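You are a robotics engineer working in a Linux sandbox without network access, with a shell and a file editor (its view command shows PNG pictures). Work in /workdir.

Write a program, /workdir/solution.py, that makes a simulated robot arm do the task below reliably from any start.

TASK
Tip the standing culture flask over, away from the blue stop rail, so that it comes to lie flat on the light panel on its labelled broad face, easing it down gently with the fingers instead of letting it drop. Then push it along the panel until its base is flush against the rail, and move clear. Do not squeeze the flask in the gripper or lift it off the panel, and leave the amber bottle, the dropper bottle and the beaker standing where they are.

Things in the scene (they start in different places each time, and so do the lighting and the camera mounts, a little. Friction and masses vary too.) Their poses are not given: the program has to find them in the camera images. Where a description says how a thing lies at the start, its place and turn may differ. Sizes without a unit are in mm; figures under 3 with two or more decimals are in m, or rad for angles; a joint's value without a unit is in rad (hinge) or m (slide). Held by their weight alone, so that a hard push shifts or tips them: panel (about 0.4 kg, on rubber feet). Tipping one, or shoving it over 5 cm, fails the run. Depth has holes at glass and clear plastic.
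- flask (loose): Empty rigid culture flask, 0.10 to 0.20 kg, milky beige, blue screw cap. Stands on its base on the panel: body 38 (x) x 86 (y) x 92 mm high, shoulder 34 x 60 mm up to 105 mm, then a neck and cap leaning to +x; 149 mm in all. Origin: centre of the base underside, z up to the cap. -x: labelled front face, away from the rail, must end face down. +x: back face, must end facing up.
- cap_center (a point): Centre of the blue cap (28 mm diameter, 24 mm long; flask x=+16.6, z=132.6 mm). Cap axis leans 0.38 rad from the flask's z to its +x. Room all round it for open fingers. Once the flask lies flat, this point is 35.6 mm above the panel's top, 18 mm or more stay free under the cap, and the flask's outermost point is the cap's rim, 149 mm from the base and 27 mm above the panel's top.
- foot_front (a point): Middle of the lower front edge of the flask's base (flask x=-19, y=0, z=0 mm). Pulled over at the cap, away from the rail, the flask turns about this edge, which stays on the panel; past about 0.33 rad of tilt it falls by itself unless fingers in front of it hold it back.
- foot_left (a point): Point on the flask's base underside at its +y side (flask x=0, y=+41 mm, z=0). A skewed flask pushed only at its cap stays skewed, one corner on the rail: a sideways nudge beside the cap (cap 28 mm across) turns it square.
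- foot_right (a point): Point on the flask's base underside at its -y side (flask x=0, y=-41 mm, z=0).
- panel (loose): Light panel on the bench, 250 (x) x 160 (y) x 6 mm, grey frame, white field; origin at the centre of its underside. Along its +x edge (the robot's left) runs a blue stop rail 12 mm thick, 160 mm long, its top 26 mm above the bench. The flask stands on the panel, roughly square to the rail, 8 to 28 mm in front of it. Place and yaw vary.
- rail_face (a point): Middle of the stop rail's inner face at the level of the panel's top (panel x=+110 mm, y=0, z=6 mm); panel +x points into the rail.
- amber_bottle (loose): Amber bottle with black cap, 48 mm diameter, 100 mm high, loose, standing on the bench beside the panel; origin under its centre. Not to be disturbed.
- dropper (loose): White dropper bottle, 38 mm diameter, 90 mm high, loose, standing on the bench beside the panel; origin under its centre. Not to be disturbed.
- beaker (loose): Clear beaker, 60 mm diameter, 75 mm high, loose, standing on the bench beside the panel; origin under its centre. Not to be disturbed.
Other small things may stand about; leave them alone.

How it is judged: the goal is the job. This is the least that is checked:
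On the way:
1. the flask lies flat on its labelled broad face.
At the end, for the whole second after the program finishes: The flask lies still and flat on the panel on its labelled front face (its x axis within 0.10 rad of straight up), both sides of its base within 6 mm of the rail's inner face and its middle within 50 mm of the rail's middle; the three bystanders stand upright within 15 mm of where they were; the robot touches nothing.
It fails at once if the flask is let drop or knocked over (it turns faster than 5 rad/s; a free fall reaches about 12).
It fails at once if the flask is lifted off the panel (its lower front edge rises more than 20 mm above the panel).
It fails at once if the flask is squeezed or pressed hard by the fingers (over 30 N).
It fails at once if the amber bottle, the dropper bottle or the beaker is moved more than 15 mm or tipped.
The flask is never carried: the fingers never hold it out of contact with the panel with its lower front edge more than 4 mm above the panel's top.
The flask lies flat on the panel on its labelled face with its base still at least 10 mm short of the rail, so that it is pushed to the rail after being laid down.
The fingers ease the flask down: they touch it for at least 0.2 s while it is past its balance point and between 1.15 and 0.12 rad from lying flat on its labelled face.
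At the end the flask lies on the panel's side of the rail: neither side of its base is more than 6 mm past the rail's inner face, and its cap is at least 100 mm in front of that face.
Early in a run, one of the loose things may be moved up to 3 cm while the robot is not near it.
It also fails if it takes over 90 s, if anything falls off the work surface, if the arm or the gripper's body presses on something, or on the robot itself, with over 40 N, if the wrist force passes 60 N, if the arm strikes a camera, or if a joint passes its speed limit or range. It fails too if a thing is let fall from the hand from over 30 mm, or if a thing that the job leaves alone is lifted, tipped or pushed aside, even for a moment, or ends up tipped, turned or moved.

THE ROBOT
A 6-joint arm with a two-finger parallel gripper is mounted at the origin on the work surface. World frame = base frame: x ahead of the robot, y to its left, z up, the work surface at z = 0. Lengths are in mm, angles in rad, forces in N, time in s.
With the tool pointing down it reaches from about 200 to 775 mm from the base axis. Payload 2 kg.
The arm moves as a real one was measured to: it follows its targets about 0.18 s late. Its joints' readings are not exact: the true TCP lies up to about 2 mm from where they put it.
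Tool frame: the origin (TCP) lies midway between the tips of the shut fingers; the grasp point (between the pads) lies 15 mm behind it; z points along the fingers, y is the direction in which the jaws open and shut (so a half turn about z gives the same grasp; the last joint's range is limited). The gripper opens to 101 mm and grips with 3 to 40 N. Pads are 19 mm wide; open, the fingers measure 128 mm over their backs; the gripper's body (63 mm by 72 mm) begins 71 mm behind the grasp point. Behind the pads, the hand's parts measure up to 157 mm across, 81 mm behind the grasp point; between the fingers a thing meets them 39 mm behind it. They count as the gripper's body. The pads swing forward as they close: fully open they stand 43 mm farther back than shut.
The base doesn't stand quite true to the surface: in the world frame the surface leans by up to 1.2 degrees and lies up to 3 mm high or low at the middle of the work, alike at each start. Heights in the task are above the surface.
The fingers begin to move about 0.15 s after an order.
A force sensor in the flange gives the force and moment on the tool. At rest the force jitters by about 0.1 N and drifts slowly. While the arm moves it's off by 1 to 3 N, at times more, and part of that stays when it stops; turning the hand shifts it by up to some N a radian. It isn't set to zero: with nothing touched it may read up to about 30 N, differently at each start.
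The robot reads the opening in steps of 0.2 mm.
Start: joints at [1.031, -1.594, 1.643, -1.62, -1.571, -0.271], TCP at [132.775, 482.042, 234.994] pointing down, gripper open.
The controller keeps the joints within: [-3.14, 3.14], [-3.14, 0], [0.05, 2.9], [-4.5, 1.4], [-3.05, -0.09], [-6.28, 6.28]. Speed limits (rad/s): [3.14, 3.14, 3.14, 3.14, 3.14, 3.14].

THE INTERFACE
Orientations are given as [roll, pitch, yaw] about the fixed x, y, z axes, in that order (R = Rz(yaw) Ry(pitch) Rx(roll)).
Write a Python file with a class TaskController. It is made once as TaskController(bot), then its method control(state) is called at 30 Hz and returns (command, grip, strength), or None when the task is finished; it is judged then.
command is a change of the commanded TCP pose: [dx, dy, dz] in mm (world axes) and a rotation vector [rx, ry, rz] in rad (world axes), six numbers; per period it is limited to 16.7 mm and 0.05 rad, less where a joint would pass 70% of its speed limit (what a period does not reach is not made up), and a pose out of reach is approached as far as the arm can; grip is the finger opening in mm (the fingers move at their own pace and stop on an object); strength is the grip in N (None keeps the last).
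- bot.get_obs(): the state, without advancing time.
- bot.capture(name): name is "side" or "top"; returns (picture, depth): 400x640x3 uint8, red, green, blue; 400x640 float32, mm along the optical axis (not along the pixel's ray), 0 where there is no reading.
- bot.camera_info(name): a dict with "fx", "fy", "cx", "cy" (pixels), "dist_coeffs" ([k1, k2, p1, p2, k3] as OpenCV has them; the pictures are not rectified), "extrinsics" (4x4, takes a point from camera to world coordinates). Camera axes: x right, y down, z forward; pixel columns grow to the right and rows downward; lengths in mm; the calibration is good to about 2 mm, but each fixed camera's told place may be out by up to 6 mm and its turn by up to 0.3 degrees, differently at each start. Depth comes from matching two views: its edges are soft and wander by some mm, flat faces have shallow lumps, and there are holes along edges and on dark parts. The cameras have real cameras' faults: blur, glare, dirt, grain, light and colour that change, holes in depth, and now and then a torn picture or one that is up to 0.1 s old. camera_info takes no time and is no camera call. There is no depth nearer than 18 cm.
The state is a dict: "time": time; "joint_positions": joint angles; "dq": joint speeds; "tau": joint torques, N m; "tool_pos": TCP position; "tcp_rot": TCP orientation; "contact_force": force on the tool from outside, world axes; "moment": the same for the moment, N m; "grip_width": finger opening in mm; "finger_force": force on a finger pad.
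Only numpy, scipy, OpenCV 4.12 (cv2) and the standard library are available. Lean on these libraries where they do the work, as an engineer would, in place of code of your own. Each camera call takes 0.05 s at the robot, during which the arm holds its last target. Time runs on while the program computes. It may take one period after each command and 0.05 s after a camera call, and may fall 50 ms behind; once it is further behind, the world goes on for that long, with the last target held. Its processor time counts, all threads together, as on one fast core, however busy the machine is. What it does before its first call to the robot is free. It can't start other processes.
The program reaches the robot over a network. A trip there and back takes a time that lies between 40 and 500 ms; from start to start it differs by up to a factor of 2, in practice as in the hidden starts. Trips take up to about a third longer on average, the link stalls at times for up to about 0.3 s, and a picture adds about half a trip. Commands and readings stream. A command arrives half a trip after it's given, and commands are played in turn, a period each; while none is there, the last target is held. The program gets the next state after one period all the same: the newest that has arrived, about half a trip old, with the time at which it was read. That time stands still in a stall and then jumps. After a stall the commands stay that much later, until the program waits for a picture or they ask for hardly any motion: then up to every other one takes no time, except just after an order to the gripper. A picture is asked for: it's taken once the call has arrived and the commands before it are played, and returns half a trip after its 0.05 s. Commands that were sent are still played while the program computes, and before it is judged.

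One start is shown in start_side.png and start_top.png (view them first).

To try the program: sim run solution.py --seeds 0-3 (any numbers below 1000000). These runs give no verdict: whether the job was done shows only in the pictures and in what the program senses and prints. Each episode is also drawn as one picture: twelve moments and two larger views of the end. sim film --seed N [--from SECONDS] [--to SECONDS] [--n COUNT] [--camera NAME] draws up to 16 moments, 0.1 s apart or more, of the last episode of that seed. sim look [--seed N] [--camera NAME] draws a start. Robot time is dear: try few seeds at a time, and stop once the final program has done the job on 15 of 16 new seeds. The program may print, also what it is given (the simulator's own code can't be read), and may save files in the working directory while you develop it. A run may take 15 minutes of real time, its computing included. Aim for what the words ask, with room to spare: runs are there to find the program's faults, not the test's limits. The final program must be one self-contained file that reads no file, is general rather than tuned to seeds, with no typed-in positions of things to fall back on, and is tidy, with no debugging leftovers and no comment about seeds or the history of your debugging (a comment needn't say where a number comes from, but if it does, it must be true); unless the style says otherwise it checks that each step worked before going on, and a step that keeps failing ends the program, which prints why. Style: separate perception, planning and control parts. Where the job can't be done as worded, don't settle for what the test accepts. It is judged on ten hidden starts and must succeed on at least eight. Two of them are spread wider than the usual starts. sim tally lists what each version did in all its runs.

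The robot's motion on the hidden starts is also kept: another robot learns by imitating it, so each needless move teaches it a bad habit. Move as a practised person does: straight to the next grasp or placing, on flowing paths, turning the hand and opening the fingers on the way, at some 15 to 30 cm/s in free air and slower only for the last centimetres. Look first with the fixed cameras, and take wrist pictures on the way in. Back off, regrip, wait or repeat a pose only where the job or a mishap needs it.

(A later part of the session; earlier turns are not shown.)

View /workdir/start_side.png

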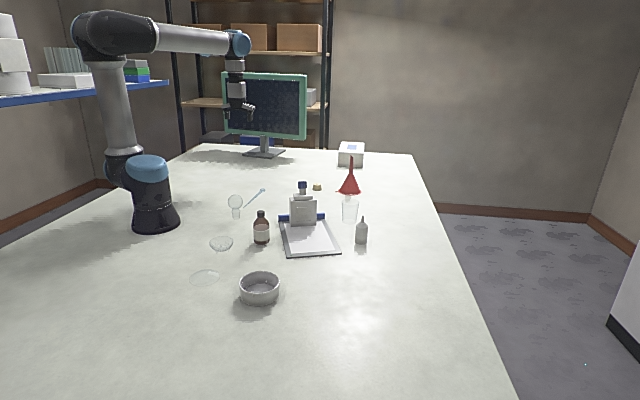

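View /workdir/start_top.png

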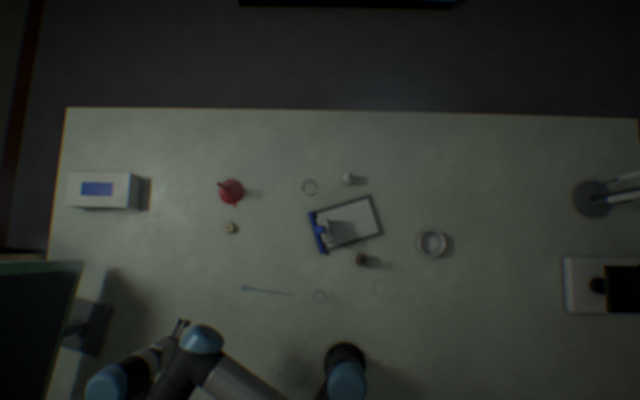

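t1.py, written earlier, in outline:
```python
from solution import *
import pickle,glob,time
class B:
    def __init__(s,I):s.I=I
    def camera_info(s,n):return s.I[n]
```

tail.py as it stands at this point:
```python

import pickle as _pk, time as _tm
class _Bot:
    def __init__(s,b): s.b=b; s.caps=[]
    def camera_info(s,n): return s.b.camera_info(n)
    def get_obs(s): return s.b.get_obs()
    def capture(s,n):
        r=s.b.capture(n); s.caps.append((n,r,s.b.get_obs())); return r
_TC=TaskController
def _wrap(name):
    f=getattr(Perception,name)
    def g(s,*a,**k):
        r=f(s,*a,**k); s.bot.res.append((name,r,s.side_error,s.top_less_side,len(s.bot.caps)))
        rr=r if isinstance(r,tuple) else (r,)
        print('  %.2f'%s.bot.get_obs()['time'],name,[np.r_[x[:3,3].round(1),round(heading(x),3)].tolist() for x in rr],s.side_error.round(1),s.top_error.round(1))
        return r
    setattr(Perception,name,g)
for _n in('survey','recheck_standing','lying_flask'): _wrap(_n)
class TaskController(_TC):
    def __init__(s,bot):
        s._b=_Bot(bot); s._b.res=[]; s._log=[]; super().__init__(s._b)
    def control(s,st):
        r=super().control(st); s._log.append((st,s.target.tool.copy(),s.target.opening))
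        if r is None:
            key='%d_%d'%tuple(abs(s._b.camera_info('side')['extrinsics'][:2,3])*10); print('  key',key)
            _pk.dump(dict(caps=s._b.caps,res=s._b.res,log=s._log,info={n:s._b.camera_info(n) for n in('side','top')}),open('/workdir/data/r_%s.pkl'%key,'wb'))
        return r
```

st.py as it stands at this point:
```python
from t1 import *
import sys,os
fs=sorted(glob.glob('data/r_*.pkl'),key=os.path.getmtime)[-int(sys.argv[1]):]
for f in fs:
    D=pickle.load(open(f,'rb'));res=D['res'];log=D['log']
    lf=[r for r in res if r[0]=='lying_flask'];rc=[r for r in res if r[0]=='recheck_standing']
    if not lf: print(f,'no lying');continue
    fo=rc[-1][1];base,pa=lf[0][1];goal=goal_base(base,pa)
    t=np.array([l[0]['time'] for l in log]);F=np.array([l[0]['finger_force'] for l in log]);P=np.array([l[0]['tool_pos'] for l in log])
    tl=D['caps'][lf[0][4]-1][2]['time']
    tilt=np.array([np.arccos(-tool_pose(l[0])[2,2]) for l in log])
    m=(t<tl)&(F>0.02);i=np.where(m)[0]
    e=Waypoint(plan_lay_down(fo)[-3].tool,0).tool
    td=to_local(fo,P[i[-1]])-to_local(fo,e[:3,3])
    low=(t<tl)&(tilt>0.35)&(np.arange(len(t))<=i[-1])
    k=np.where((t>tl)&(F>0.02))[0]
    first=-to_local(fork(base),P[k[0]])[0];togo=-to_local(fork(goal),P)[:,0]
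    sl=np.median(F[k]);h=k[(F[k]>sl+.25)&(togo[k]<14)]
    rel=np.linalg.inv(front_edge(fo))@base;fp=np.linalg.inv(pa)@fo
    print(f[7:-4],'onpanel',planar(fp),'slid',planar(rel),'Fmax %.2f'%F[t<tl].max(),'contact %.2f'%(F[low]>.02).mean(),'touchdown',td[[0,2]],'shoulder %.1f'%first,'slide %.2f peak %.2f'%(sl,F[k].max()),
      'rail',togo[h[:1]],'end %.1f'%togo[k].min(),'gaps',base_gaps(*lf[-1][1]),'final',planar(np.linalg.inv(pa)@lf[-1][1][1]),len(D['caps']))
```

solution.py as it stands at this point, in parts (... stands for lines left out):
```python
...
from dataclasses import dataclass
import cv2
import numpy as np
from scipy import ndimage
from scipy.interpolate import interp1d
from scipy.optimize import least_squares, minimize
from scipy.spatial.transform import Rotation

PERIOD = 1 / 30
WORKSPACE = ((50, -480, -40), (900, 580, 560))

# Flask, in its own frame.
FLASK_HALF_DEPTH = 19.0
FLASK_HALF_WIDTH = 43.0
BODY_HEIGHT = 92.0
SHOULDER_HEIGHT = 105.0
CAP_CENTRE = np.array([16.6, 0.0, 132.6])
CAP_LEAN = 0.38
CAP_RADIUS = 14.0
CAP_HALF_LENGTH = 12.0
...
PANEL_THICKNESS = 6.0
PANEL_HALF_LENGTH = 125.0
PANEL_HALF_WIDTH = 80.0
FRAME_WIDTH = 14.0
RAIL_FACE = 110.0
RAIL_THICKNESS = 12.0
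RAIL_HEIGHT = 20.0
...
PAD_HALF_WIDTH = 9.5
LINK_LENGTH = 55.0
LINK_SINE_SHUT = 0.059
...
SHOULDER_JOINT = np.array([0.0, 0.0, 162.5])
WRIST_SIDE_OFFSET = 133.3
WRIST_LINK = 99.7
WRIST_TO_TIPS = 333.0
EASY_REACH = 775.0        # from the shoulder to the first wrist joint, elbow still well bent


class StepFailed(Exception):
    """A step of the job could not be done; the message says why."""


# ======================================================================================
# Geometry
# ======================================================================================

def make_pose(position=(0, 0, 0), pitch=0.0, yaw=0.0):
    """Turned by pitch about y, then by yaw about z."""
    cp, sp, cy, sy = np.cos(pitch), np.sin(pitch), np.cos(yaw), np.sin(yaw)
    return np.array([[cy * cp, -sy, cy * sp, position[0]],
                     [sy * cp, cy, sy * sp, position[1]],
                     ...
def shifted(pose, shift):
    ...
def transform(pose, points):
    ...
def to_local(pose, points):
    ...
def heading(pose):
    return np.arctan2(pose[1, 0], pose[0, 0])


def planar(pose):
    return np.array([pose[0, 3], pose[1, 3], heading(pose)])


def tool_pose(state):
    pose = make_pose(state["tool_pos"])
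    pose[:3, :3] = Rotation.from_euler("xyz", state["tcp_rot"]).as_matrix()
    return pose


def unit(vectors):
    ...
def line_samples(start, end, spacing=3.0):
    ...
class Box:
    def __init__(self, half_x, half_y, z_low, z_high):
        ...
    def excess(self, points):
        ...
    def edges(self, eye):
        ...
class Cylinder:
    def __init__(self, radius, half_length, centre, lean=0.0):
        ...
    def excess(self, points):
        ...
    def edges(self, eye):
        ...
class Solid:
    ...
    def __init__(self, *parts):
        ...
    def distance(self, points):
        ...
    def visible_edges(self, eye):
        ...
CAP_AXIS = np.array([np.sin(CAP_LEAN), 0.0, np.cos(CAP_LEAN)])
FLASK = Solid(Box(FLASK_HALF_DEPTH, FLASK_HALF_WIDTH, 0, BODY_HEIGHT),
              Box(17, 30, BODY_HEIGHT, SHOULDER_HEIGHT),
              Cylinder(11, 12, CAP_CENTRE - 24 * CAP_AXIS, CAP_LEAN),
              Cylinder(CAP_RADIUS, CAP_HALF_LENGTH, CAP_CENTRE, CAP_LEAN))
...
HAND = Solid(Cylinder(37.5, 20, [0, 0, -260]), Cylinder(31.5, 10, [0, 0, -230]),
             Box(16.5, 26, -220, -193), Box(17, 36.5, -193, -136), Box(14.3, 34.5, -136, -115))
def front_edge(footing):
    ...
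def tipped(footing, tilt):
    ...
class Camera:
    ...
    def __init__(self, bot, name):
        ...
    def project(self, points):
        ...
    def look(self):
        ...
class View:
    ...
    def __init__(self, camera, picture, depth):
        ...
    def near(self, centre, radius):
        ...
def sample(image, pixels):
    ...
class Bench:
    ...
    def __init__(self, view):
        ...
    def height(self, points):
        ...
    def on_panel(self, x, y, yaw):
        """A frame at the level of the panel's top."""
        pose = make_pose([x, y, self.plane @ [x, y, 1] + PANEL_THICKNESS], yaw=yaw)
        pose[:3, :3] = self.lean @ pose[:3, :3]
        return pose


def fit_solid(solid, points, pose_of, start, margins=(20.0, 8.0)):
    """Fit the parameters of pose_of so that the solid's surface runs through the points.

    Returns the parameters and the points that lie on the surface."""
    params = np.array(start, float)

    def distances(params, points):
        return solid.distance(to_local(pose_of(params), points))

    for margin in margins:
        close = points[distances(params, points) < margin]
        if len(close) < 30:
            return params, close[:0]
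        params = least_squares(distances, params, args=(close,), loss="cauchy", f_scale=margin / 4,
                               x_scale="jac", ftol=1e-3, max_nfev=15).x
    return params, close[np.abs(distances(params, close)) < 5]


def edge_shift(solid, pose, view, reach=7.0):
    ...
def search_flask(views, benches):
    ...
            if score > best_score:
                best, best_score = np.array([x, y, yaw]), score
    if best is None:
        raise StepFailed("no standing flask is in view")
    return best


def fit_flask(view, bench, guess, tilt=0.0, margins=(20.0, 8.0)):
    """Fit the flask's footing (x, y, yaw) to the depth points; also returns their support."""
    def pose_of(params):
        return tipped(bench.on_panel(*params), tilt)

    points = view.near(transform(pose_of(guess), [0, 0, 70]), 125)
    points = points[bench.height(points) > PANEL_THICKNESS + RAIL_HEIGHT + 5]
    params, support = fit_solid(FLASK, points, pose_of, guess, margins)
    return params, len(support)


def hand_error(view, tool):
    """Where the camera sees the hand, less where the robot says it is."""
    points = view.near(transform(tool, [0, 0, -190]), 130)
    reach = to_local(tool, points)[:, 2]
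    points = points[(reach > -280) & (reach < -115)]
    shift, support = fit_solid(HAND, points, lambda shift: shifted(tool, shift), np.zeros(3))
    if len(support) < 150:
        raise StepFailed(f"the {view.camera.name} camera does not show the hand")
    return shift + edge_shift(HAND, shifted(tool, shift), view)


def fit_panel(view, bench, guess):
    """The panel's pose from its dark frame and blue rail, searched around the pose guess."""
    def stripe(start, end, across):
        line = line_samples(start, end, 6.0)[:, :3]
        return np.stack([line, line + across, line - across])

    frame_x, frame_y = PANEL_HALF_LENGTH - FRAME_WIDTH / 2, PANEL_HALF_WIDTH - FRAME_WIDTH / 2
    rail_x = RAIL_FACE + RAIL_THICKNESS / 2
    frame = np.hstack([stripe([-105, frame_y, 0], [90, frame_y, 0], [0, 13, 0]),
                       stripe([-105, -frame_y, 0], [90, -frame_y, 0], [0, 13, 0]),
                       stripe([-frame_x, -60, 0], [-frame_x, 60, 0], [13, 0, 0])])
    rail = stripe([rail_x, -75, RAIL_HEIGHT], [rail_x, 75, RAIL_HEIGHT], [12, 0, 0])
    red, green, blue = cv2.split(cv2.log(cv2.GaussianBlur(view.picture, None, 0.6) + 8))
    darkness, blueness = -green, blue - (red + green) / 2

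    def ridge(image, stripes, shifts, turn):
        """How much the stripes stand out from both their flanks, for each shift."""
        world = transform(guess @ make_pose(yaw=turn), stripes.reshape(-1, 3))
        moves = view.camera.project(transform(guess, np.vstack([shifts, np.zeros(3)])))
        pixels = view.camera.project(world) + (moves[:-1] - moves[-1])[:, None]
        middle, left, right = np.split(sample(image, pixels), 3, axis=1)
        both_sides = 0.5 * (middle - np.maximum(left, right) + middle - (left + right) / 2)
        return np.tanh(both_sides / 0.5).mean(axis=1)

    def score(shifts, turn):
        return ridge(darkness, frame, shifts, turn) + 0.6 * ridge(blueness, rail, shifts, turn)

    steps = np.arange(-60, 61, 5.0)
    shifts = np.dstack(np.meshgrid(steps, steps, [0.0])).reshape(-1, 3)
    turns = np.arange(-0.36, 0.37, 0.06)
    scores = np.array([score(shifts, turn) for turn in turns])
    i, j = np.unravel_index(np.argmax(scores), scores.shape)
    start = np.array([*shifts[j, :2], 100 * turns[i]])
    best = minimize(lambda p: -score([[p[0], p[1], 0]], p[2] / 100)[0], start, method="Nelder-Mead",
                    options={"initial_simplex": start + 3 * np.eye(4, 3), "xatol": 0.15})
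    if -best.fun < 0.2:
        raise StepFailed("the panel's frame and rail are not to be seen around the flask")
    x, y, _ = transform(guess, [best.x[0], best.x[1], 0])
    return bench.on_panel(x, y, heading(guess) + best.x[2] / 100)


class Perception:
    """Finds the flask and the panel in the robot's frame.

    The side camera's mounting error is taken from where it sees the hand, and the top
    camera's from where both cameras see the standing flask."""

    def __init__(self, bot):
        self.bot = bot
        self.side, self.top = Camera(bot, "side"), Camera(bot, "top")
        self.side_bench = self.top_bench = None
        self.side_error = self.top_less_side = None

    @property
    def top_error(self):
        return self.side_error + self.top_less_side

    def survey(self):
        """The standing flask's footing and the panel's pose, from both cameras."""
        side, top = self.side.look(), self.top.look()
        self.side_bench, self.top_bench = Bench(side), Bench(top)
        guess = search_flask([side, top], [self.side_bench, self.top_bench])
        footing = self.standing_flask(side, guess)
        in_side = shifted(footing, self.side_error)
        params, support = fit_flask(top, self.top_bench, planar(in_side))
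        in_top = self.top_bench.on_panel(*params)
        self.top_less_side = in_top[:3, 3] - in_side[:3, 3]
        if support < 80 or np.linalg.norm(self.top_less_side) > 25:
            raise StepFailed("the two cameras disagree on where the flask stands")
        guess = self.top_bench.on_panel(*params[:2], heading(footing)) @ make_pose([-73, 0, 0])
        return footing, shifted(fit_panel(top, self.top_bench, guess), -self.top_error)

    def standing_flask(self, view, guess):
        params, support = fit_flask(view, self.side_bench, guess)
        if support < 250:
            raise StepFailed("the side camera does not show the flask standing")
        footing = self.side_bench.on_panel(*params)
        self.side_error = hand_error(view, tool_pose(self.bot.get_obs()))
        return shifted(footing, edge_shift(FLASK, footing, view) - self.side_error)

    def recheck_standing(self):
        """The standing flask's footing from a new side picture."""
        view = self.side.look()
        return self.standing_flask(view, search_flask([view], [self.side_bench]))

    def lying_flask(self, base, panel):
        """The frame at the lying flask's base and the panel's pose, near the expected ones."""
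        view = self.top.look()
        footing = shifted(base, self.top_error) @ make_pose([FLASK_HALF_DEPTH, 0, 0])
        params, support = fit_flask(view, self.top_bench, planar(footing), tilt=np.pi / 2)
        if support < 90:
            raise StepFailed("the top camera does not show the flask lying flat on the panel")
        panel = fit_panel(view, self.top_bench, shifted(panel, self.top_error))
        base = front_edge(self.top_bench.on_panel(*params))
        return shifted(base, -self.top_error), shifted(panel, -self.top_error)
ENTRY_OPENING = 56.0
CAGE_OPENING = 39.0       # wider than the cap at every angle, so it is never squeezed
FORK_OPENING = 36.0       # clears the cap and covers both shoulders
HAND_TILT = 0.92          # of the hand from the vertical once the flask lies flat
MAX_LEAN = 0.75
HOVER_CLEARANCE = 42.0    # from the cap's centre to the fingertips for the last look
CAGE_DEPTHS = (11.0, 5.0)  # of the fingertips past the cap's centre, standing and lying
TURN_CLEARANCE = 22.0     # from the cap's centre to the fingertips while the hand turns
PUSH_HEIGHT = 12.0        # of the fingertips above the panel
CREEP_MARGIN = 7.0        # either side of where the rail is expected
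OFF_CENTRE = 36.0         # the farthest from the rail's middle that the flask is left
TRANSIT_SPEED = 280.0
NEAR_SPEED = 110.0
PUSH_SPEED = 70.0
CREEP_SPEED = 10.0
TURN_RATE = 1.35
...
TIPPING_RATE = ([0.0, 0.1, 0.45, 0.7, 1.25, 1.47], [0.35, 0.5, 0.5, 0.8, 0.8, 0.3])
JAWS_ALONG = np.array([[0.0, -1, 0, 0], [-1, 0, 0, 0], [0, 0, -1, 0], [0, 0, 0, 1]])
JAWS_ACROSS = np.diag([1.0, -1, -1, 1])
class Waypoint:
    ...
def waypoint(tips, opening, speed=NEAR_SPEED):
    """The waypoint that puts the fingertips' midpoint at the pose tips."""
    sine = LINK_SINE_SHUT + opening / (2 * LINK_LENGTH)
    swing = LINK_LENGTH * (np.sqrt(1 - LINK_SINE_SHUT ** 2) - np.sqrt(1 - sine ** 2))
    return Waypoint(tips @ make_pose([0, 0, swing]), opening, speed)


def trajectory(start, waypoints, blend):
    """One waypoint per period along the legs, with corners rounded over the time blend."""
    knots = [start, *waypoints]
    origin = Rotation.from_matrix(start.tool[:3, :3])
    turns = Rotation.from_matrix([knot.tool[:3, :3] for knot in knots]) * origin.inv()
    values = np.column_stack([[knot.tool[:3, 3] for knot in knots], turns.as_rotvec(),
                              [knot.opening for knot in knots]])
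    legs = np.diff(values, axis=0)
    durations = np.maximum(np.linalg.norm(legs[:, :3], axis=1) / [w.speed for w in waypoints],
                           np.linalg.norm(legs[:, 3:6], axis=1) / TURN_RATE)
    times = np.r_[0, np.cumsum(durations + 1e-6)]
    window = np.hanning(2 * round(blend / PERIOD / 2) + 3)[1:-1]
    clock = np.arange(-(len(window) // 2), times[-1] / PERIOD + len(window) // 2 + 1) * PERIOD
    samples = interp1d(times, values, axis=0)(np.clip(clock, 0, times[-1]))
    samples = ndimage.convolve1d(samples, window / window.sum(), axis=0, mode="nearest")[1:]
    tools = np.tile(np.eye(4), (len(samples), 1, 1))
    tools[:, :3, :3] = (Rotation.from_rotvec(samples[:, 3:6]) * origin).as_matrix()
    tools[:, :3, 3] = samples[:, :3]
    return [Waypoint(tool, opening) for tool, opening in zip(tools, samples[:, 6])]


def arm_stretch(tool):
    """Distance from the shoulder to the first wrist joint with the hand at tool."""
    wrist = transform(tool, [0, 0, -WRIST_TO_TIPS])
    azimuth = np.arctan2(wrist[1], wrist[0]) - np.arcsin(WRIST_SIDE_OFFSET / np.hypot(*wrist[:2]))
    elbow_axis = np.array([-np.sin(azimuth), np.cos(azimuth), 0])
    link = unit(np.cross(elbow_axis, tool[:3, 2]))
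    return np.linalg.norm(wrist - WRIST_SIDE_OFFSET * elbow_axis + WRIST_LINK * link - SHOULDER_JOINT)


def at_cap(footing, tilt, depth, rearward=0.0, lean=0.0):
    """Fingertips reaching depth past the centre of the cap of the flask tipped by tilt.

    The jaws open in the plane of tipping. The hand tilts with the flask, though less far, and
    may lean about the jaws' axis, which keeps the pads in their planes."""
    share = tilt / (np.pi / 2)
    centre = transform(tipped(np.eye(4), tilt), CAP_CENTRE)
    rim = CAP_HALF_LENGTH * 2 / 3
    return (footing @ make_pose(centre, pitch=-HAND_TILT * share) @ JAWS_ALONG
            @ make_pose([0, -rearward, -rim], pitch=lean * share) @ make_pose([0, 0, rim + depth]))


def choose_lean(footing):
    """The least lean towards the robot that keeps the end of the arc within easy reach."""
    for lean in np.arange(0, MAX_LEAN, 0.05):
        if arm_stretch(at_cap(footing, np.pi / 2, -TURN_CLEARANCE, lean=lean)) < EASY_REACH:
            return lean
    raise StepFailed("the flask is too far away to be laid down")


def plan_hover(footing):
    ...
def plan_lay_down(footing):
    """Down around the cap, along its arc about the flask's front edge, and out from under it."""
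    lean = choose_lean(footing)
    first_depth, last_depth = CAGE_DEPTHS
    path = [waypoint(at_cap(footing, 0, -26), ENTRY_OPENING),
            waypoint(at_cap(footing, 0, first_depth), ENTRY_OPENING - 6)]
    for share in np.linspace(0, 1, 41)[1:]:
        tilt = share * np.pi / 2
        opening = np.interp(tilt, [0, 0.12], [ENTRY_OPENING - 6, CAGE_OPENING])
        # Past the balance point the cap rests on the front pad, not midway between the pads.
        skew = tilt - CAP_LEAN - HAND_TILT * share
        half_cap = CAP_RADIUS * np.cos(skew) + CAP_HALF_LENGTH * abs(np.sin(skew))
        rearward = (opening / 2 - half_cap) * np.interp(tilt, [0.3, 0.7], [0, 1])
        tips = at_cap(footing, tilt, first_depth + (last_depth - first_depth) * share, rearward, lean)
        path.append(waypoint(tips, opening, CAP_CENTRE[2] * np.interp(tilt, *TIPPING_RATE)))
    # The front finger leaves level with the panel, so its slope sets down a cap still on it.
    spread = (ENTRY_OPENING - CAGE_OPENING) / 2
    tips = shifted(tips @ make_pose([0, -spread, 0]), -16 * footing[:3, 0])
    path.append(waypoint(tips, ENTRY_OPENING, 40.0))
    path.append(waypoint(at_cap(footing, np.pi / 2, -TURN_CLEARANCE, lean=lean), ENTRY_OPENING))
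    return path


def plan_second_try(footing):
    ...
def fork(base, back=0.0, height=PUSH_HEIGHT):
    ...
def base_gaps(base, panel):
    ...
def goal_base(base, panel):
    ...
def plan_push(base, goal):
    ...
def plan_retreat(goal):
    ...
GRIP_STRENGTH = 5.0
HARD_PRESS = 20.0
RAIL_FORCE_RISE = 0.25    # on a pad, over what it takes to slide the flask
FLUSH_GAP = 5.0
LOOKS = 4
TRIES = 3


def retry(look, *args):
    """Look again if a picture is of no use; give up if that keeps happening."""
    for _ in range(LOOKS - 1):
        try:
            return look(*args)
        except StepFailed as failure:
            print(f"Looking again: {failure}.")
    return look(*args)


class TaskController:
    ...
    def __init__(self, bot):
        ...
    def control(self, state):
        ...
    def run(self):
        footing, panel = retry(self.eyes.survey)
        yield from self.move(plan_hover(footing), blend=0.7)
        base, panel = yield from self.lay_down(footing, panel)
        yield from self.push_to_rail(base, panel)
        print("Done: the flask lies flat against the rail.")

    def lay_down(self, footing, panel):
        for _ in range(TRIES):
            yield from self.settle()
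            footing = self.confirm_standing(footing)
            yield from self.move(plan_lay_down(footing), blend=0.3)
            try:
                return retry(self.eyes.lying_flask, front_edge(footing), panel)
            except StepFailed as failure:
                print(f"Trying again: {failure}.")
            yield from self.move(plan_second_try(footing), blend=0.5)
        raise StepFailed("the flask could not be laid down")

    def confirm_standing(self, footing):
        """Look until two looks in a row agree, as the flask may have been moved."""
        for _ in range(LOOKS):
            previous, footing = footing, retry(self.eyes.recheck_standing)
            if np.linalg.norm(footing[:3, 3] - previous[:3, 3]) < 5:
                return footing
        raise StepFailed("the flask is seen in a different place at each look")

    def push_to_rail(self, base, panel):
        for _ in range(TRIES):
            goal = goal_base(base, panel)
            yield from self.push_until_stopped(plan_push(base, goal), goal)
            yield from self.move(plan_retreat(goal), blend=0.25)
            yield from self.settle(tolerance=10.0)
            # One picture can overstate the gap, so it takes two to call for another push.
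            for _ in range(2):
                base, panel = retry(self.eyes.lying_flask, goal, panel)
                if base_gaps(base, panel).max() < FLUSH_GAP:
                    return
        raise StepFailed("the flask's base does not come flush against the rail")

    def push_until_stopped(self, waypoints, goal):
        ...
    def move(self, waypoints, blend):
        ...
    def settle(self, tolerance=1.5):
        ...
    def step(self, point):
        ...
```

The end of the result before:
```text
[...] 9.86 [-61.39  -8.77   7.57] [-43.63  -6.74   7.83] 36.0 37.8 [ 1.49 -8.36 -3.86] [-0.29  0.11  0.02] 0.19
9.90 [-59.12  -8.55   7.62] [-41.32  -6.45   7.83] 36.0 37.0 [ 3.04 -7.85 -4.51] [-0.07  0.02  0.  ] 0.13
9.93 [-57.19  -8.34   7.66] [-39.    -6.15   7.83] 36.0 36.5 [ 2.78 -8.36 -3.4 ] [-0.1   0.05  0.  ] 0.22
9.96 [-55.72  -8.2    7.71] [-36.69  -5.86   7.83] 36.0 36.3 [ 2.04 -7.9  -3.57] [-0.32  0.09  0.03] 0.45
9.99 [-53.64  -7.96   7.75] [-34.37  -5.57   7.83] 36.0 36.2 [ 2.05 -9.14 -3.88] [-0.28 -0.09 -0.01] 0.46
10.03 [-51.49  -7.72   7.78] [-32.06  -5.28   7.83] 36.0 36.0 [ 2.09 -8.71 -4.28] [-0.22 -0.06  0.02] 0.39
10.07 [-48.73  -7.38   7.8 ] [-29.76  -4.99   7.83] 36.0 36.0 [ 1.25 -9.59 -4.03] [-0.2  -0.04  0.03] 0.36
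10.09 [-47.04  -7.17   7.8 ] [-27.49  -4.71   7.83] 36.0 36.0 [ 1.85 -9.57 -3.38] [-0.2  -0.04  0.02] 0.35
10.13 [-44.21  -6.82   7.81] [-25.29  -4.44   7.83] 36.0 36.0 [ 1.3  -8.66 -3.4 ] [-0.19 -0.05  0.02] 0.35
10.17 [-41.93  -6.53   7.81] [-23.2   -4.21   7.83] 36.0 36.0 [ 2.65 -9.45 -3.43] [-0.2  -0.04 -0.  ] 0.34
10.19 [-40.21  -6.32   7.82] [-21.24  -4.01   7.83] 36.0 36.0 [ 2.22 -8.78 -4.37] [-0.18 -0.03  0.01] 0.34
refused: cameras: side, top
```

```bash
cd /workdir; cat > t4.py <<'E'
from t1 import *
import os
def escore(solid,pose,view,turns,reach=4.,about=(0,0,0)):
    camera=view.camera;out=[]
    points, directions = solid.visible_edges(to_local(pose, camera.eye))
    for t in turns:
        p=make_pose(transform(pose,about),yaw=t)@make_pose(-transform(pose,about))@pose
        pixels = camera.project(transform(p, points))
        along = unit(camera.project(transform(p, points + directions)) - pixels)
        hn = 0.5 * along[:, ::-1] * [1, -1]
        centre = transform(p, points.mean(axis=0));sight = unit(centre - camera.eye);right = unit(np.cross(camera.pose[:3, 1], sight))
        steps = np.arange(-reach, reach + 0.1, 0.5)
        shifts = np.dstack(np.meshgrid(steps, steps)).reshape(-1, 2) @ [right, np.cross(sight, right)]
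        moved = pixels + (camera.project(centre + shifts) - camera.project(centre))[:, None]
        c = np.linalg.norm(sample(view.picture, moved + hn)- sample(view.picture, moved - hn), axis=2)
        out.append(np.sqrt(c + 10).mean(axis=1).reshape(len(steps), -1))
    out=ndimage.gaussian_filter(np.array(out),(1,1.5,1.5),mode='nearest').reshape(len(turns),-1);i,j=np.unravel_index(out.argmax(),out.shape)
    return turns[i],shifts[j]
turns=np.arange(-.1,.101,.01)
for f in sorted(glob.glob('data/g*.pkl')):
    d=pickle.load(open(f,'rb'));cams=[Camera(B({n:d[n+'_info']}),n) for n in('side','top')];o=[]
    for k in range(3):
        V=[View(c,*d[c.name][k]) for c in cams];Bn=[Bench(v) for v in V];a,_=fit_flask(V[0],Bn[0],search_flask(V,Bn));p=Bn[0].on_panel(*a)
        o.append('%.3f>%.3f'%(a[2],a[2]+escore(FLASK,p,V[0],turns,about=(-19,0,0))[0]))
    print(o)
for f in sorted(glob.glob('data/r_*.pkl'),key=os.path.getmtime):
    D=pickle.load(open(f,'rb'));cams={n:Camera(B(D['info']),n) for n in('side','top')};o=[]
    for r in D['res']:
        if r[0]=='survey': fo=r[1][0];i=r[4]-2
        elif r[0]=='recheck_standing': fo=r[1];i=r[4]-1
        else: continue
        v=View(cams['side'],*D['caps'][i][1]);o.append('%.3f>%.3f'%(heading(fo),heading(fo)+escore(FLASK,shifted(fo,r[2]),v,turns,about=(-19,0,0))[0]))
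    lf=[r for r in D['res'] if r[0]=='lying_flask'];r=lf[0];v=View(cams['top'],*D['caps'][r[4]-1][1]);he=hand_error(v,tool_pose(D['caps'][r[4]-1][2]))
    t,s=escore(FLASK,tipped(shifted(fo,he),np.pi/2),v,turns,7,(0,0,60));o.append('top %.3f'%(heading(fo)+t));o.append(s@fo[:3,:3])
    r=lf[-1];v=View(cams['top'],*D['caps'][r[4]-1][1]);b,pa=[shifted(x,r[2]+r[3]) for x in r[1]];
    t,s=escore(FLASK,tipped(b@make_pose([19,0,0]),np.pi/2),v,turns,7,(0,0,0));o.append('end yaw %.3f gap %.1f'%(heading(b)+t-heading(pa),base_gaps(shifted(b,s),pa).mean()))
    print(f[7:-4],*o)
E
python3 t4.py
```

```text
['1.927>1.827', '1.925>1.825', '1.899>1.799']
['1.567>1.647', '1.564>1.614', '1.615>1.655']
['1.169>1.229', '1.186>1.226', '1.167>1.227']
['1.357>1.257', '1.318>1.238', '1.321>1.251']
6363_9996 1.928>1.828 1.910>1.810 top 1.910 [ 0.29 -0.64  0.03] end yaw 0.002 gap -14.2
6435_10162 1.164>1.174 1.124>1.164 top 1.194 [-2.45  0.52 -0.01] end yaw 0.017 gap -0.1
6538_9953 1.376>1.396 1.376>1.396 top 1.366 [ 0.28 -3.5   0.45] end yaw -0.020 gap 0.2
6232_10076 1.284>1.354 1.307>1.357 top 1.327 [ 0.74 -2.88  0.39] end yaw 0.032 gap -0.7
6197_9953 1.222>1.282 1.244>1.274 1.269>1.279 top 1.299 [ 1.04 -4.82  0.98] end yaw -0.013 gap -0.4
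6279_10171 1.900>1.840 1.914>1.834 top 1.914 [-0.64  1.26 -0.09] end yaw 0.002 gap -0.9
```

```bash
cd /workdir; python3 - <<'E'
s=open('solution.py').read()
def rep(a,b):
    global s
    assert s.count(a)==1,a
    s=s.replace(a,b)
a=s.index("class Perception:");b=s.index("# ======================================================================================\n# Planning")
s=s[:a]+'''class Perception:
    """Finds the flask and the panel in the robot's frame.

    Each camera's mounting error is taken from where it sees the hand."""

    def __init__(self, bot):
        self.bot = bot
        self.side, self.top = Camera(bot, "side"), Camera(bot, "top")
        self.side_bench = self.top_bench = None
        self.side_error = self.top_error = np.zeros(3)

    def survey(self):
        """The standing flask's footing and the panel's rough pose, from both cameras."""
        side, top = self.side.look(), self.top.look()
        self.side_bench, self.top_bench = Bench(side), Bench(top)
        guess = search_flask([side, top], [self.side_bench, self.top_bench])
        footing = self.measure_standing(side, guess)
        behind = RAIL_FACE - 2 * FLASK_HALF_DEPTH
        guess = self.top_bench.on_panel(*planar(footing)) @ make_pose([-behind, 0, 0])
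        return footing, fit_panel(top, self.top_bench, guess)

    def standing_flask(self):
        """The standing flask's footing, from a new side picture."""
        view = self.side.look()
        return self.measure_standing(view, search_flask([view], [self.side_bench]))

    def measure_standing(self, view, guess):
        footing, support = fit_flask(view, self.side_bench, guess, tilt=0.0)
        if support < 200:
            raise StepFailed("the side camera does not show the flask standing")
        self.side_error = hand_error(view, tool_pose(self.bot.get_obs()))
        return shifted(footing, edge_shift(FLASK, footing, view) - self.side_error)

    def lying_flask(self, base, panel, hand_in_view):
        """The frame at the lying flask's base and the panel's pose, near the expected ones."""
        view = self.top.look()
        if hand_in_view:
            self.top_error = hand_error(view, tool_pose(self.bot.get_obs()))
        guess = shifted(base, self.top_error) @ make_pose([FLASK_HALF_DEPTH, 0, 0])
        footing, support = fit_flask(view, self.top_bench, planar(guess), tilt=FLAT)
        if support < 90:
            raise StepFailed("the top camera does not show the flask lying flat on the panel")
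        shift = edge_shift(FLASK, tipped(footing, FLAT), view) * [1, 1, 0]
        panel = fit_panel(view, self.top_bench, shifted(panel, self.top_error))
        return shifted(front_edge(footing), shift - self.top_error), shifted(panel, -self.top_error)


'''+s[b:]
rep('''def fit_flask(view, bench, guess, tilt=0.0, margins=(20.0, 8.0)):
    """Fit the flask's footing (x, y, yaw) to the depth points; also returns their support."""''','''def fit_flask(view, bench, guess, tilt):
    """The footing of the flask tipped by tilt, and how many depth points support it."""''')
rep('''guess, margins)
    return params, len(support)''','''guess)
    return bench.on_panel(*params), len(support)''')
rep("start, margins=(20.0, 8.0)):","start):");rep("for margin in margins:","for margin in (20.0, 8.0):")
rep("if len(support) < 150:","if len(support) < 100:")
rep("np.arange(-0.36, 0.37, 0.06)","np.arange(-0.48, 0.49, 0.06)")
rep("PERIOD = 1 / 30\n","PERIOD = 1 / 30\nFLAT = np.pi / 2\n")
rep("share = tilt / (np.pi / 2)","share = tilt / FLAT");rep("tilt = share * np.pi / 2","tilt = share * FLAT")
s=s.replace("at_cap(footing, np.pi / 2,","at_cap(footing, FLAT,")
rep('''def tool_pose(''','''def midway(first, second):
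    """The pose halfway between two poses that differ little."""
    pose = (first + second) / 2
    pose[:3, :3] = Rotation.from_matrix([first[:3, :3], second[:3, :3]]).mean().as_matrix()
    return pose


def agree(first, second, distance, angle):
    x, y, yaw = planar(np.linalg.inv(first) @ second)
    return np.hypot(x, y) < distance and abs(yaw) < angle


def tool_pose(''')
a=s.index("def trajectory(");b=s.index("def arm_stretch(")
s=s[:a]+'''def trajectory(start, waypoints, blend):
    """One waypoint per period along the legs, with corners rounded over the time blend.

    Turns are split into a swing of the hand's axis and a twist about it, so that the hand
    does not sweep sideways while it does both."""
    knots = [start, *waypoints]
    poses = np.array([knot.tool for knot in knots])
    origin = Rotation.from_matrix(start.tool[:3, :3])
    swings = Rotation.concatenate([Rotation.align_vectors([axis], [start.tool[:3, 2]])[0]
                                   for axis in poses[:, :3, 2]])
    twists = ((swings * origin).inv() * Rotation.from_matrix(poses[:, :3, :3])).as_rotvec()
    values = np.column_stack([poses[:, :3, 3], swings.as_rotvec(), twists,
                              [knot.opening for knot in knots]])
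    legs = np.diff(values, axis=0)
    durations = np.maximum(np.linalg.norm(legs[:, :3], axis=1) / [w.speed for w in waypoints],
                           np.linalg.norm(legs[:, 3:9], axis=1) / TURN_RATE)
    times = np.r_[0, np.cumsum(durations + 1e-6)]
    pad = round(blend / PERIOD / 2)
    window = np.hanning(2 * pad + 3)[1:-1]
    clock = np.arange(-pad, times[-1] / PERIOD + pad + 1) * PERIOD
    samples = interp1d(times, values, axis=0)(np.clip(clock, 0, times[-1]))
    samples = ndimage.convolve1d(samples, window / window.sum(), axis=0, mode="nearest")[1:]
    tools = np.tile(np.eye(4), (len(samples), 1, 1))
    tools[:, :3, 3] = samples[:, :3]
    tools[:, :3, :3] = (Rotation.from_rotvec(samples[:, 3:6]) * origin
                        * Rotation.from_rotvec(samples[:, 6:9])).as_matrix()
    return [Waypoint(tool, opening) for tool, opening in zip(tools, samples[:, 9])]


'''+s[b:]
a=s.index("    def lay_down(");b=s.index("    def push_to_rail(")
s=s[:a]+'''    def lay_down(self, footing, panel):
        """Tip the flask over; returns the frame at its base and the panel's pose."""
        for _ in range(TRIES):
            yield from self.settle()
            footing = self.confirm_standing(footing)
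            yield from self.move(plan_lay_down(footing), blend=0.3)
            yield from self.settle(tolerance=3.0)
            expected = front_edge(footing)
            try:
                seen, panel = retry(self.eyes.lying_flask, expected, panel, hand_in_view=True)
            except StepFailed as failure:
                print(f"Trying again: {failure}.")
                yield from self.move(plan_second_try(footing), blend=0.5)
                continue
            # Unless the flask has slid, its footing says as much about its place as the picture.
            return (midway(expected, seen) if agree(expected, seen, 14, 0.2) else seen), panel
        raise StepFailed("the flask could not be laid down")

    def confirm_standing(self, footing):
        """Look until two looks in a row agree, as the flask may have been moved."""
        for _ in range(LOOKS):
            previous, footing = footing, retry(self.eyes.standing_flask)
            if agree(previous, footing, 6, 0.08):
                # The place is truest from the look with the hand near; the yaw is averaged.
                footing[:3, :3] = midway(previous, footing)[:3, :3]
                return footing
        raise StepFailed("the flask is seen in a different place at each look")

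'''+s[b:]
rep("retry(self.eyes.lying_flask, goal, panel)","retry(self.eyes.lying_flask, goal, panel, hand_in_view=False)")
rep("def retry(look, *args):","def retry(look, *args, **options):");s=s.replace("look(*args)","look(*args, **options)")
open('solution.py','w').write(s)
t=open('tail.py').read()
t=t.replace("s.top_less_side","s.top_error-s.side_error").replace("'recheck_standing'","'standing_flask'")
t+='''
_fs=fit_solid
def fit_solid(sol,*a):
    r=_fs(sol,*a); _sup.append(('H' if sol is HAND else 'F')+str(len(r[1]))); return r
_mn=minimize
def minimize(*a,**k):
    r=_mn(*a,**k); _sup.append('P%.2f'%-r.fun); return r
_sup=[]
'''
t=t.replace("print('  key',key)","print('  key',key,*_sup)")
open('tail.py','w').write(t)
t=open('st.py').read().replace("base,pa=lf[0][1];","base,pa=lf[0][1];seen=base;base=midway(front_edge(fo),base);").replace("(front_edge(fo))@base","(front_edge(fo))@seen")
open('st.py','w').write(t)
E
sed -i 's/recheck_standing/standing_flask/' st.py ov.py ov2.py; python3 kin.py | tail -9; cat solution.py tail.py > dev.py; sim run dev.py --seeds 16-23 | grep -v drawn; python3 st.py 8
```

```text
486 86 1.91 lean 0.0 vmax [0.67 0.46 0.56 0.72 0.46 0.81] [-0.66 -1.78  1.33 -2.22 -1.57 -2.27] [ 1.03 -0.88  2.03 -1.18 -1.11 -0.27] 177
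630 -20 2.0 lean 0.30000000000000004 vmax [0.66 0.47 0.73 0.84 0.54 0.87] [-0.71 -1.75  0.7  -2.07 -1.57 -2.41] [ 1.03 -0.52  1.85 -0.97 -0.94 -0.27] 171
680 -50 2.1 lean 0.65 vmax [0.65 0.47 0.92 0.8  0.63 0.87] [-0.76 -1.74  0.74 -1.99 -1.57 -2.51] [ 1.03 -0.5   1.83 -1.07 -0.7  -0.27] 151
600 50 1.8 lean 0.0 vmax [0.64 0.47 0.55 0.8  0.52 0.83] [-0.65 -1.72  0.97 -2.13 -1.57 -2.16] [ 1.03 -0.68  1.83 -1.07 -1.03 -0.27] 177
650 0 1.57 lean 0.0 vmax [0.64 0.44 0.49 0.75 0.58 0.81] [-0.75 -1.72  1.05 -2.09 -1.57 -2.  ] [ 1.03 -0.72  1.82 -1.17 -0.94 -0.18] 177
420 150 1.05 lean 0.0 vmax [0.87 0.54 0.35 0.82 0.68 1.01] [-1.27 -2.06  1.64 -2.24 -1.57 -1.4 ] [ 1.03 -1.59  2.56 -1.58 -0.92  0.59] 177
420 -50 1.05 lean 0.0 vmax [0.82 0.47 0.44 0.72 0.58 0.74] [-1.4  -1.97  1.64 -2.24 -1.57 -1.89] [ 1.03 -1.37  2.33 -1.51 -1.02  0.12] 177
680 150 1.05 lean 0.0 vmax [0.58 0.46 0.57 0.49 0.69 0.79] [-0.7  -1.63  1.16 -2.27 -1.57 -1.25] [ 1.03 -1.06  2.08 -1.62 -0.67  0.57] 177
420 150 2.1 lean 0.0 vmax [0.68 0.48 0.57 0.69 0.43 0.81] [-0.53 -1.79  1.44 -2.24 -1.57 -2.34] [ 1.03 -0.95  2.15 -1.21 -1.16 -0.27] 177
seed 16: ran (15.23 s, 0.53 s of it while the program computed)
  peaks (forces smoothed over 0.04 s; joint_speed as a share of its limit): {'wrist_N': 2.06, 'joint_speed': 0.24}
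  printed:
      0.52 survey [[574.0, -18.9, 3.2, 1.517], [539.6, -97.5, 0.1, 1.461]] [-4.8 -2.4 -0.4] [0. 0. 0.]
      4.06 standing_flask [[571.8, -18.3, 1.4, 1.526]] [-3.1 -2.8  1.4] [0. 0. 0.]
      8.43 lying_flask [[571.2, -35.5, 1.9, 1.519], [544.5, -89.8, 1.8, 1.461]] [-3.1 -2.8  1.4] [-4.3 -7.3 -1.7]
      13.89 lying_flask [[574.4, 21.5, 2.1, 1.567], [544.3, -86.1, 1.8, 1.467]] [-3.1 -2.8  1.4] [-4.3 -7.3 -1.7]
    Done: the flask lies flat against the rail.
      key 6540_10251 F790 H445 P0.96 F784 H818 H612 F505 P0.93 F531 P0.65
seed 17: ran (15.38 s, 0.55 s of it while the program computed)
  peaks (forces smoothed over 0.04 s; joint_speed as a share of its limit): {'wrist_N': 2.48, 'joint_speed': 0.24}
  printed:
      0.46 survey [[528.4, -22.5, 5.4, 1.511], [509.0, -86.9, -1.3, 1.478]] [-3.9 -4.  -0.9] [0. 0. 0.]
      3.84 standing_flask [[528.7, -24.2, 3.1, 1.523]] [-3.8 -1.8  0.9] [0. 0. 0.]
      8.43 lying_flask [[526.2, -40.7, 0.9, 1.501], [514.1, -91.7, 0.5, 1.473]] [-3.8 -1.8  0.9] [-5.9  4.  -1.8]
      14.05 lying_flask [[532.6, 22.9, 1.5, 1.484], [514.8, -87.3, 0.5, 1.493]] [-3.8 -1.8  0.9] [-5.9  4.  -1.8]
    Done: the flask lies flat against the rail.
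      key 6319_10219 F856 H434 P1.16 F803 H939 H694 F507 P1.10 F598 P0.93
seed 18: ran (15.21 s, 0.41 s of it while the program computed)
  peaks (forces smoothed over 0.04 s; joint_speed as a share of its limit): {'wrist_N': 2.29, 'joint_speed': 0.24}
  printed:
      0.44 survey [[453.7, 236.4, 4.2, 1.312], [435.3, 155.6, 5.6, 1.263]] [ 2.  -5.3  8.2] [0. 0. 0.]
      3.45 standing_flask [[455.3, 234.0, 5.1, 1.306]] [ 0.2 -4.   7.4] [0. 0. 0.]
      7.74 lying_flask [[445.8, 218.4, 6.5, 1.318], [431.9, 151.1, 5.6, 1.262]] [ 0.2 -4.   7.4] [ 1.8  1.7 -0.1]
    Looking again: the top camera does not show the flask lying flat on the panel.
      13.86 lying_flask [[463.2, 264.1, 7.1, 1.264], [433.4, 155.0, 5.7, 1.262]] [ 0.2 -4.   7.4] [ 1.8  1.7 -0.1]
    Done: the flask lies flat against the rail.
      key 6251_10040 F484 H610 P0.90 F493 H583 H467 F282 P1.03 F0 F297 P0.54
seed 19: ran (15.06 s, 0.48 s of it while the program computed)
  peaks (forces smoothed over 0.04 s; joint_speed as a share of its limit): {'wrist_N': 2.34, 'joint_speed': 0.22}
  printed:
      0.40 survey [[560.1, 230.8, 4.4, 1.254], [546.5, 165.8, 4.0, 1.249]] [-2.6  5.9 -0.4] [0. 0. 0.]
      3.58 standing_flask [[559.2, 232.6, 2.1, 1.276]] [-1.4  4.7  1.4] [0. 0. 0.]
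      7.81 lying_flask [[552.5, 213.3, 4.2, 1.259], [543.0, 159.4, 3.6, 1.252]] [-1.4  4.7  1.4] [3.4 5.3 0.3]
      13.49 lying_flask [[577.0, 264.8, 4.8, 1.068], [544.5, 165.5, 3.7, 1.221]] [-1.4  4.7  1.4] [3.4 5.3 0.3]
      13.72 lying_flask [[571.2, 271.1, 4.9, 1.237], [544.2, 165.2, 3.7, 1.225]] [-1.4  4.7  1.4] [3.4 5.3 0.3]
    Done: the flask lies flat against the rail.
      key 6346_10141 F465 H454 P1.08 F458 H641 H481 F545 P1.07 F394 P0.47 F387 P0.51
seed 20: ran (14.96 s, 0.53 s of it while the program computed)
  peaks (forces smoothed over 0.04 s; joint_speed as a share of its limit): {'wrist_N': 2.13, 'joint_speed': 0.21}
  printed:
      0.53 survey [[469.3, 126.4, 7.6, 1.637], [453.1, 44.1, 11.9, 1.598]] [-0.  -6.2 -7.4] [0. 0. 0.]
      3.65 standing_flask [[469.2, 123.4, 4.2, 1.644]] [ 0.1 -3.2 -3.4] [0. 0. 0.]
      7.96 lying_flask [[476.1, 105.5, 6.2, 1.601], [452.8, 48.5, 6.1, 1.592]] [ 0.1 -3.2 -3.4] [-0.1 -5.2  5.7]
      13.62 lying_flask [[474.9, 163.7, 6.5, 1.633], [454.1, 52.4, 6.2, 1.609]] [ 0.1 -3.2 -3.4] [-0.1 -5.2  5.7]
    Done: the flask lies flat against the rail.
      key 6253_10237 F513 H470 P1.10 F544 H626 H454 F289 P1.03 F572 P0.70
seed 21: ran (14.35 s, 0.5 s of it while the program computed)
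  peaks (forces smoothed over 0.04 s; joint_speed as a share of its limit): {'wrist_N': 1.9, 'joint_speed': 0.22}
  printed:
      0.38 survey [[464.4, 50.5, 2.1, 1.221], [466.8, -21.7, 3.8, 1.264]] [ 0.8 -2.2 -1.1] [0. 0. 0.]
      3.40 standing_flask [[467.4, 50.2, 3.8, 1.26]] [-1.6 -2.4 -2.8] [0. 0. 0.]
      7.71 lying_flask [[461.4, 33.6, 3.9, 1.156], [461.6, -26.4, 3.3, 1.266]] [-1.6 -2.4 -2.8] [5.5 4.9 0.5]
      13.03 lying_flask [[473.0, 89.3, 4.5, 1.274], [462.3, -23.5, 3.3, 1.251]] [-1.6 -2.4 -2.8] [5.5 4.9 0.5]
    Done: the flask lies flat against the rail.
      key 6288_10005 F724 H526 P1.09 F704 H990 H680 F569 P1.09 F593 P1.03
seed 22: ran (14.96 s, 0.49 s of it while the program computed)
  peaks (forces smoothed over 0.04 s; joint_speed as a share of its limit): {'wrist_N': 1.57, 'joint_speed': 0.24}
  printed:
      0.50 survey [[522.8, 59.7, 1.7, 1.762], [550.2, -12.9, 4.5, 1.678]] [-0.9 -2.9  7.1] [0. 0. 0.]
      3.63 standing_flask [[524.4, 59.3, 2.5, 1.756]] [-1.9 -3.   6.3] [0. 0. 0.]
      8.41 lying_flask [[527.1, 43.9, 4.7, 1.705], [553.7, -8.0, 4.3, 1.677]] [-1.9 -3.   6.3] [-3.1 -5.3  0.2]
      13.62 lying_flask [[526.4, 103.0, 5.2, 1.694], [553.0, -4.6, 4.3, 1.671]] [-1.9 -3.   6.3] [-3.1 -5.3  0.2]
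    Done: the flask lies flat against the rail.
      key 6336_10131 F687 H476 P1.02 F689 H663 H576 F580 P1.05 F586 P0.75
seed 23: ran (15.85 s, 0.45 s of it while the program computed)
  peaks (forces smoothed over 0.04 s; joint_speed as a share of its limit): {'wrist_N': 2.06, 'joint_speed': 0.24}
  printed:
      0.46 survey [[661.3, 58.3, 0.7, 1.216], [652.4, -27.6, 3.0, 1.276]] [-6.3 -5.3  1.9] [0. 0. 0.]
      4.01 standing_flask [[661.0, 55.0, 2.5, 1.205]] [-5.9 -2.8  0.5] [0. 0. 0.]
      8.66 lying_flask [[651.7, 26.8, 3.6, 1.262], [656.4, -21.1, 3.3, 1.28]] [-5.9 -2.8  0.5] [-2.8 -6.1 -0.3]
      14.51 lying_flask [[673.7, 93.1, 4.0, 1.265], [656.5, -17.3, 3.3, 1.258]] [-5.9 -2.8  0.5] [-2.8 -6.1 -0.3]
    Done: the flask lies flat against the rail.
      key 6209_10179 F651 H478 P0.97 F693 H859 H554 F501 P0.96 F564 P0.69
8 run
6319_10219 onpanel [68.62 -7.88  0.04] slid [ 2.41  1.62 -0.02] Fmax 0.23 contact 1.00 touchdown [0.01 3.02] shoulder 0.7 slide 0.52 peak 1.20 rail [-0.31] end -2.2 gaps [-1.59 -0.82] final [ 4.5  -0.23  0.02] 5
6540_10251 onpanel [ 74.06 -19.33   0.06] slid [ 1.8  -0.21 -0.  ] Fmax 0.27 contact 1.00 touchdown [0.79 3.76] shoulder 0.5 slide 0.21 peak 1.14 rail [0.83] end -1.1 gaps [ 4.11 -4.41] final [3.68 0.57 0.01] 5
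6251_10040 onpanel [86.08  2.86  0.05] slid [1.55 5.13 0.01] Fmax 0.33 contact 1.00 touchdown [0.46 3.41] shoulder 3.4 slide 0.24 peak 1.20 rail [-3.37] end -5.7 gaps [-2.89 -3.  ] final [ 4.23 -0.27  0.  ] 6
6346_10141 onpanel [74.58  7.54  0.01] slid [-1.38  0.55 -0.01] Fmax 0.25 contact 1.00 touchdown [0.86 3.81] shoulder 0.5 slide 0.17 peak 1.26 rail [-2.45] end -4.1 gaps [1.7  0.65] final [ 5.88  0.59 -0.03] 6
6288_10005 onpanel [74.81 17.41 -0.03] slid [ 1.37  0.27 -0.08] Fmax 0.23 contact 1.00 touchdown [0.51 3.44] shoulder -0.0 slide 0.22 peak 1.04 rail [-0.1] end -1.6 gaps [ 0.66 -1.36] final [ 3.    0.18 -0.02] 5
6253_10237 onpanel [ 74.49 -18.     0.05] slid [ 0.63 -5.62 -0.04] Fmax 0.22 contact 1.00 touchdown [0.11 3.09] shoulder 2.2 slide 0.24 peak 1.08 rail [-2.18] end -4.0 gaps [ 0.59 -1.45] final [ 3.82 -1.43  0.02] 5
6336_10131 onpanel [69.99 21.96  0.08] slid [ 3.42  0.29 -0.05] Fmax 0.17 contact 1.00 touchdown [2.63 7.51] shoulder 0.6 slide 0.15 peak 0.80 rail [2.21] end 0.3 gaps [ 1.26 -0.65] final [ 3.46  0.34 -0.01] 5
6209_10179 onpanel [74.24 17.44 -0.07] slid [-10.59  -1.27   0.05] Fmax 0.22 contact 1.00 touchdown [1.06 3.99] shoulder -8.1 slide 0.25 peak 1.13 rail [0.66] end -1.4 gaps [ 0.09 -0.53] final [ 3.75  1.   -0.02] 5
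```

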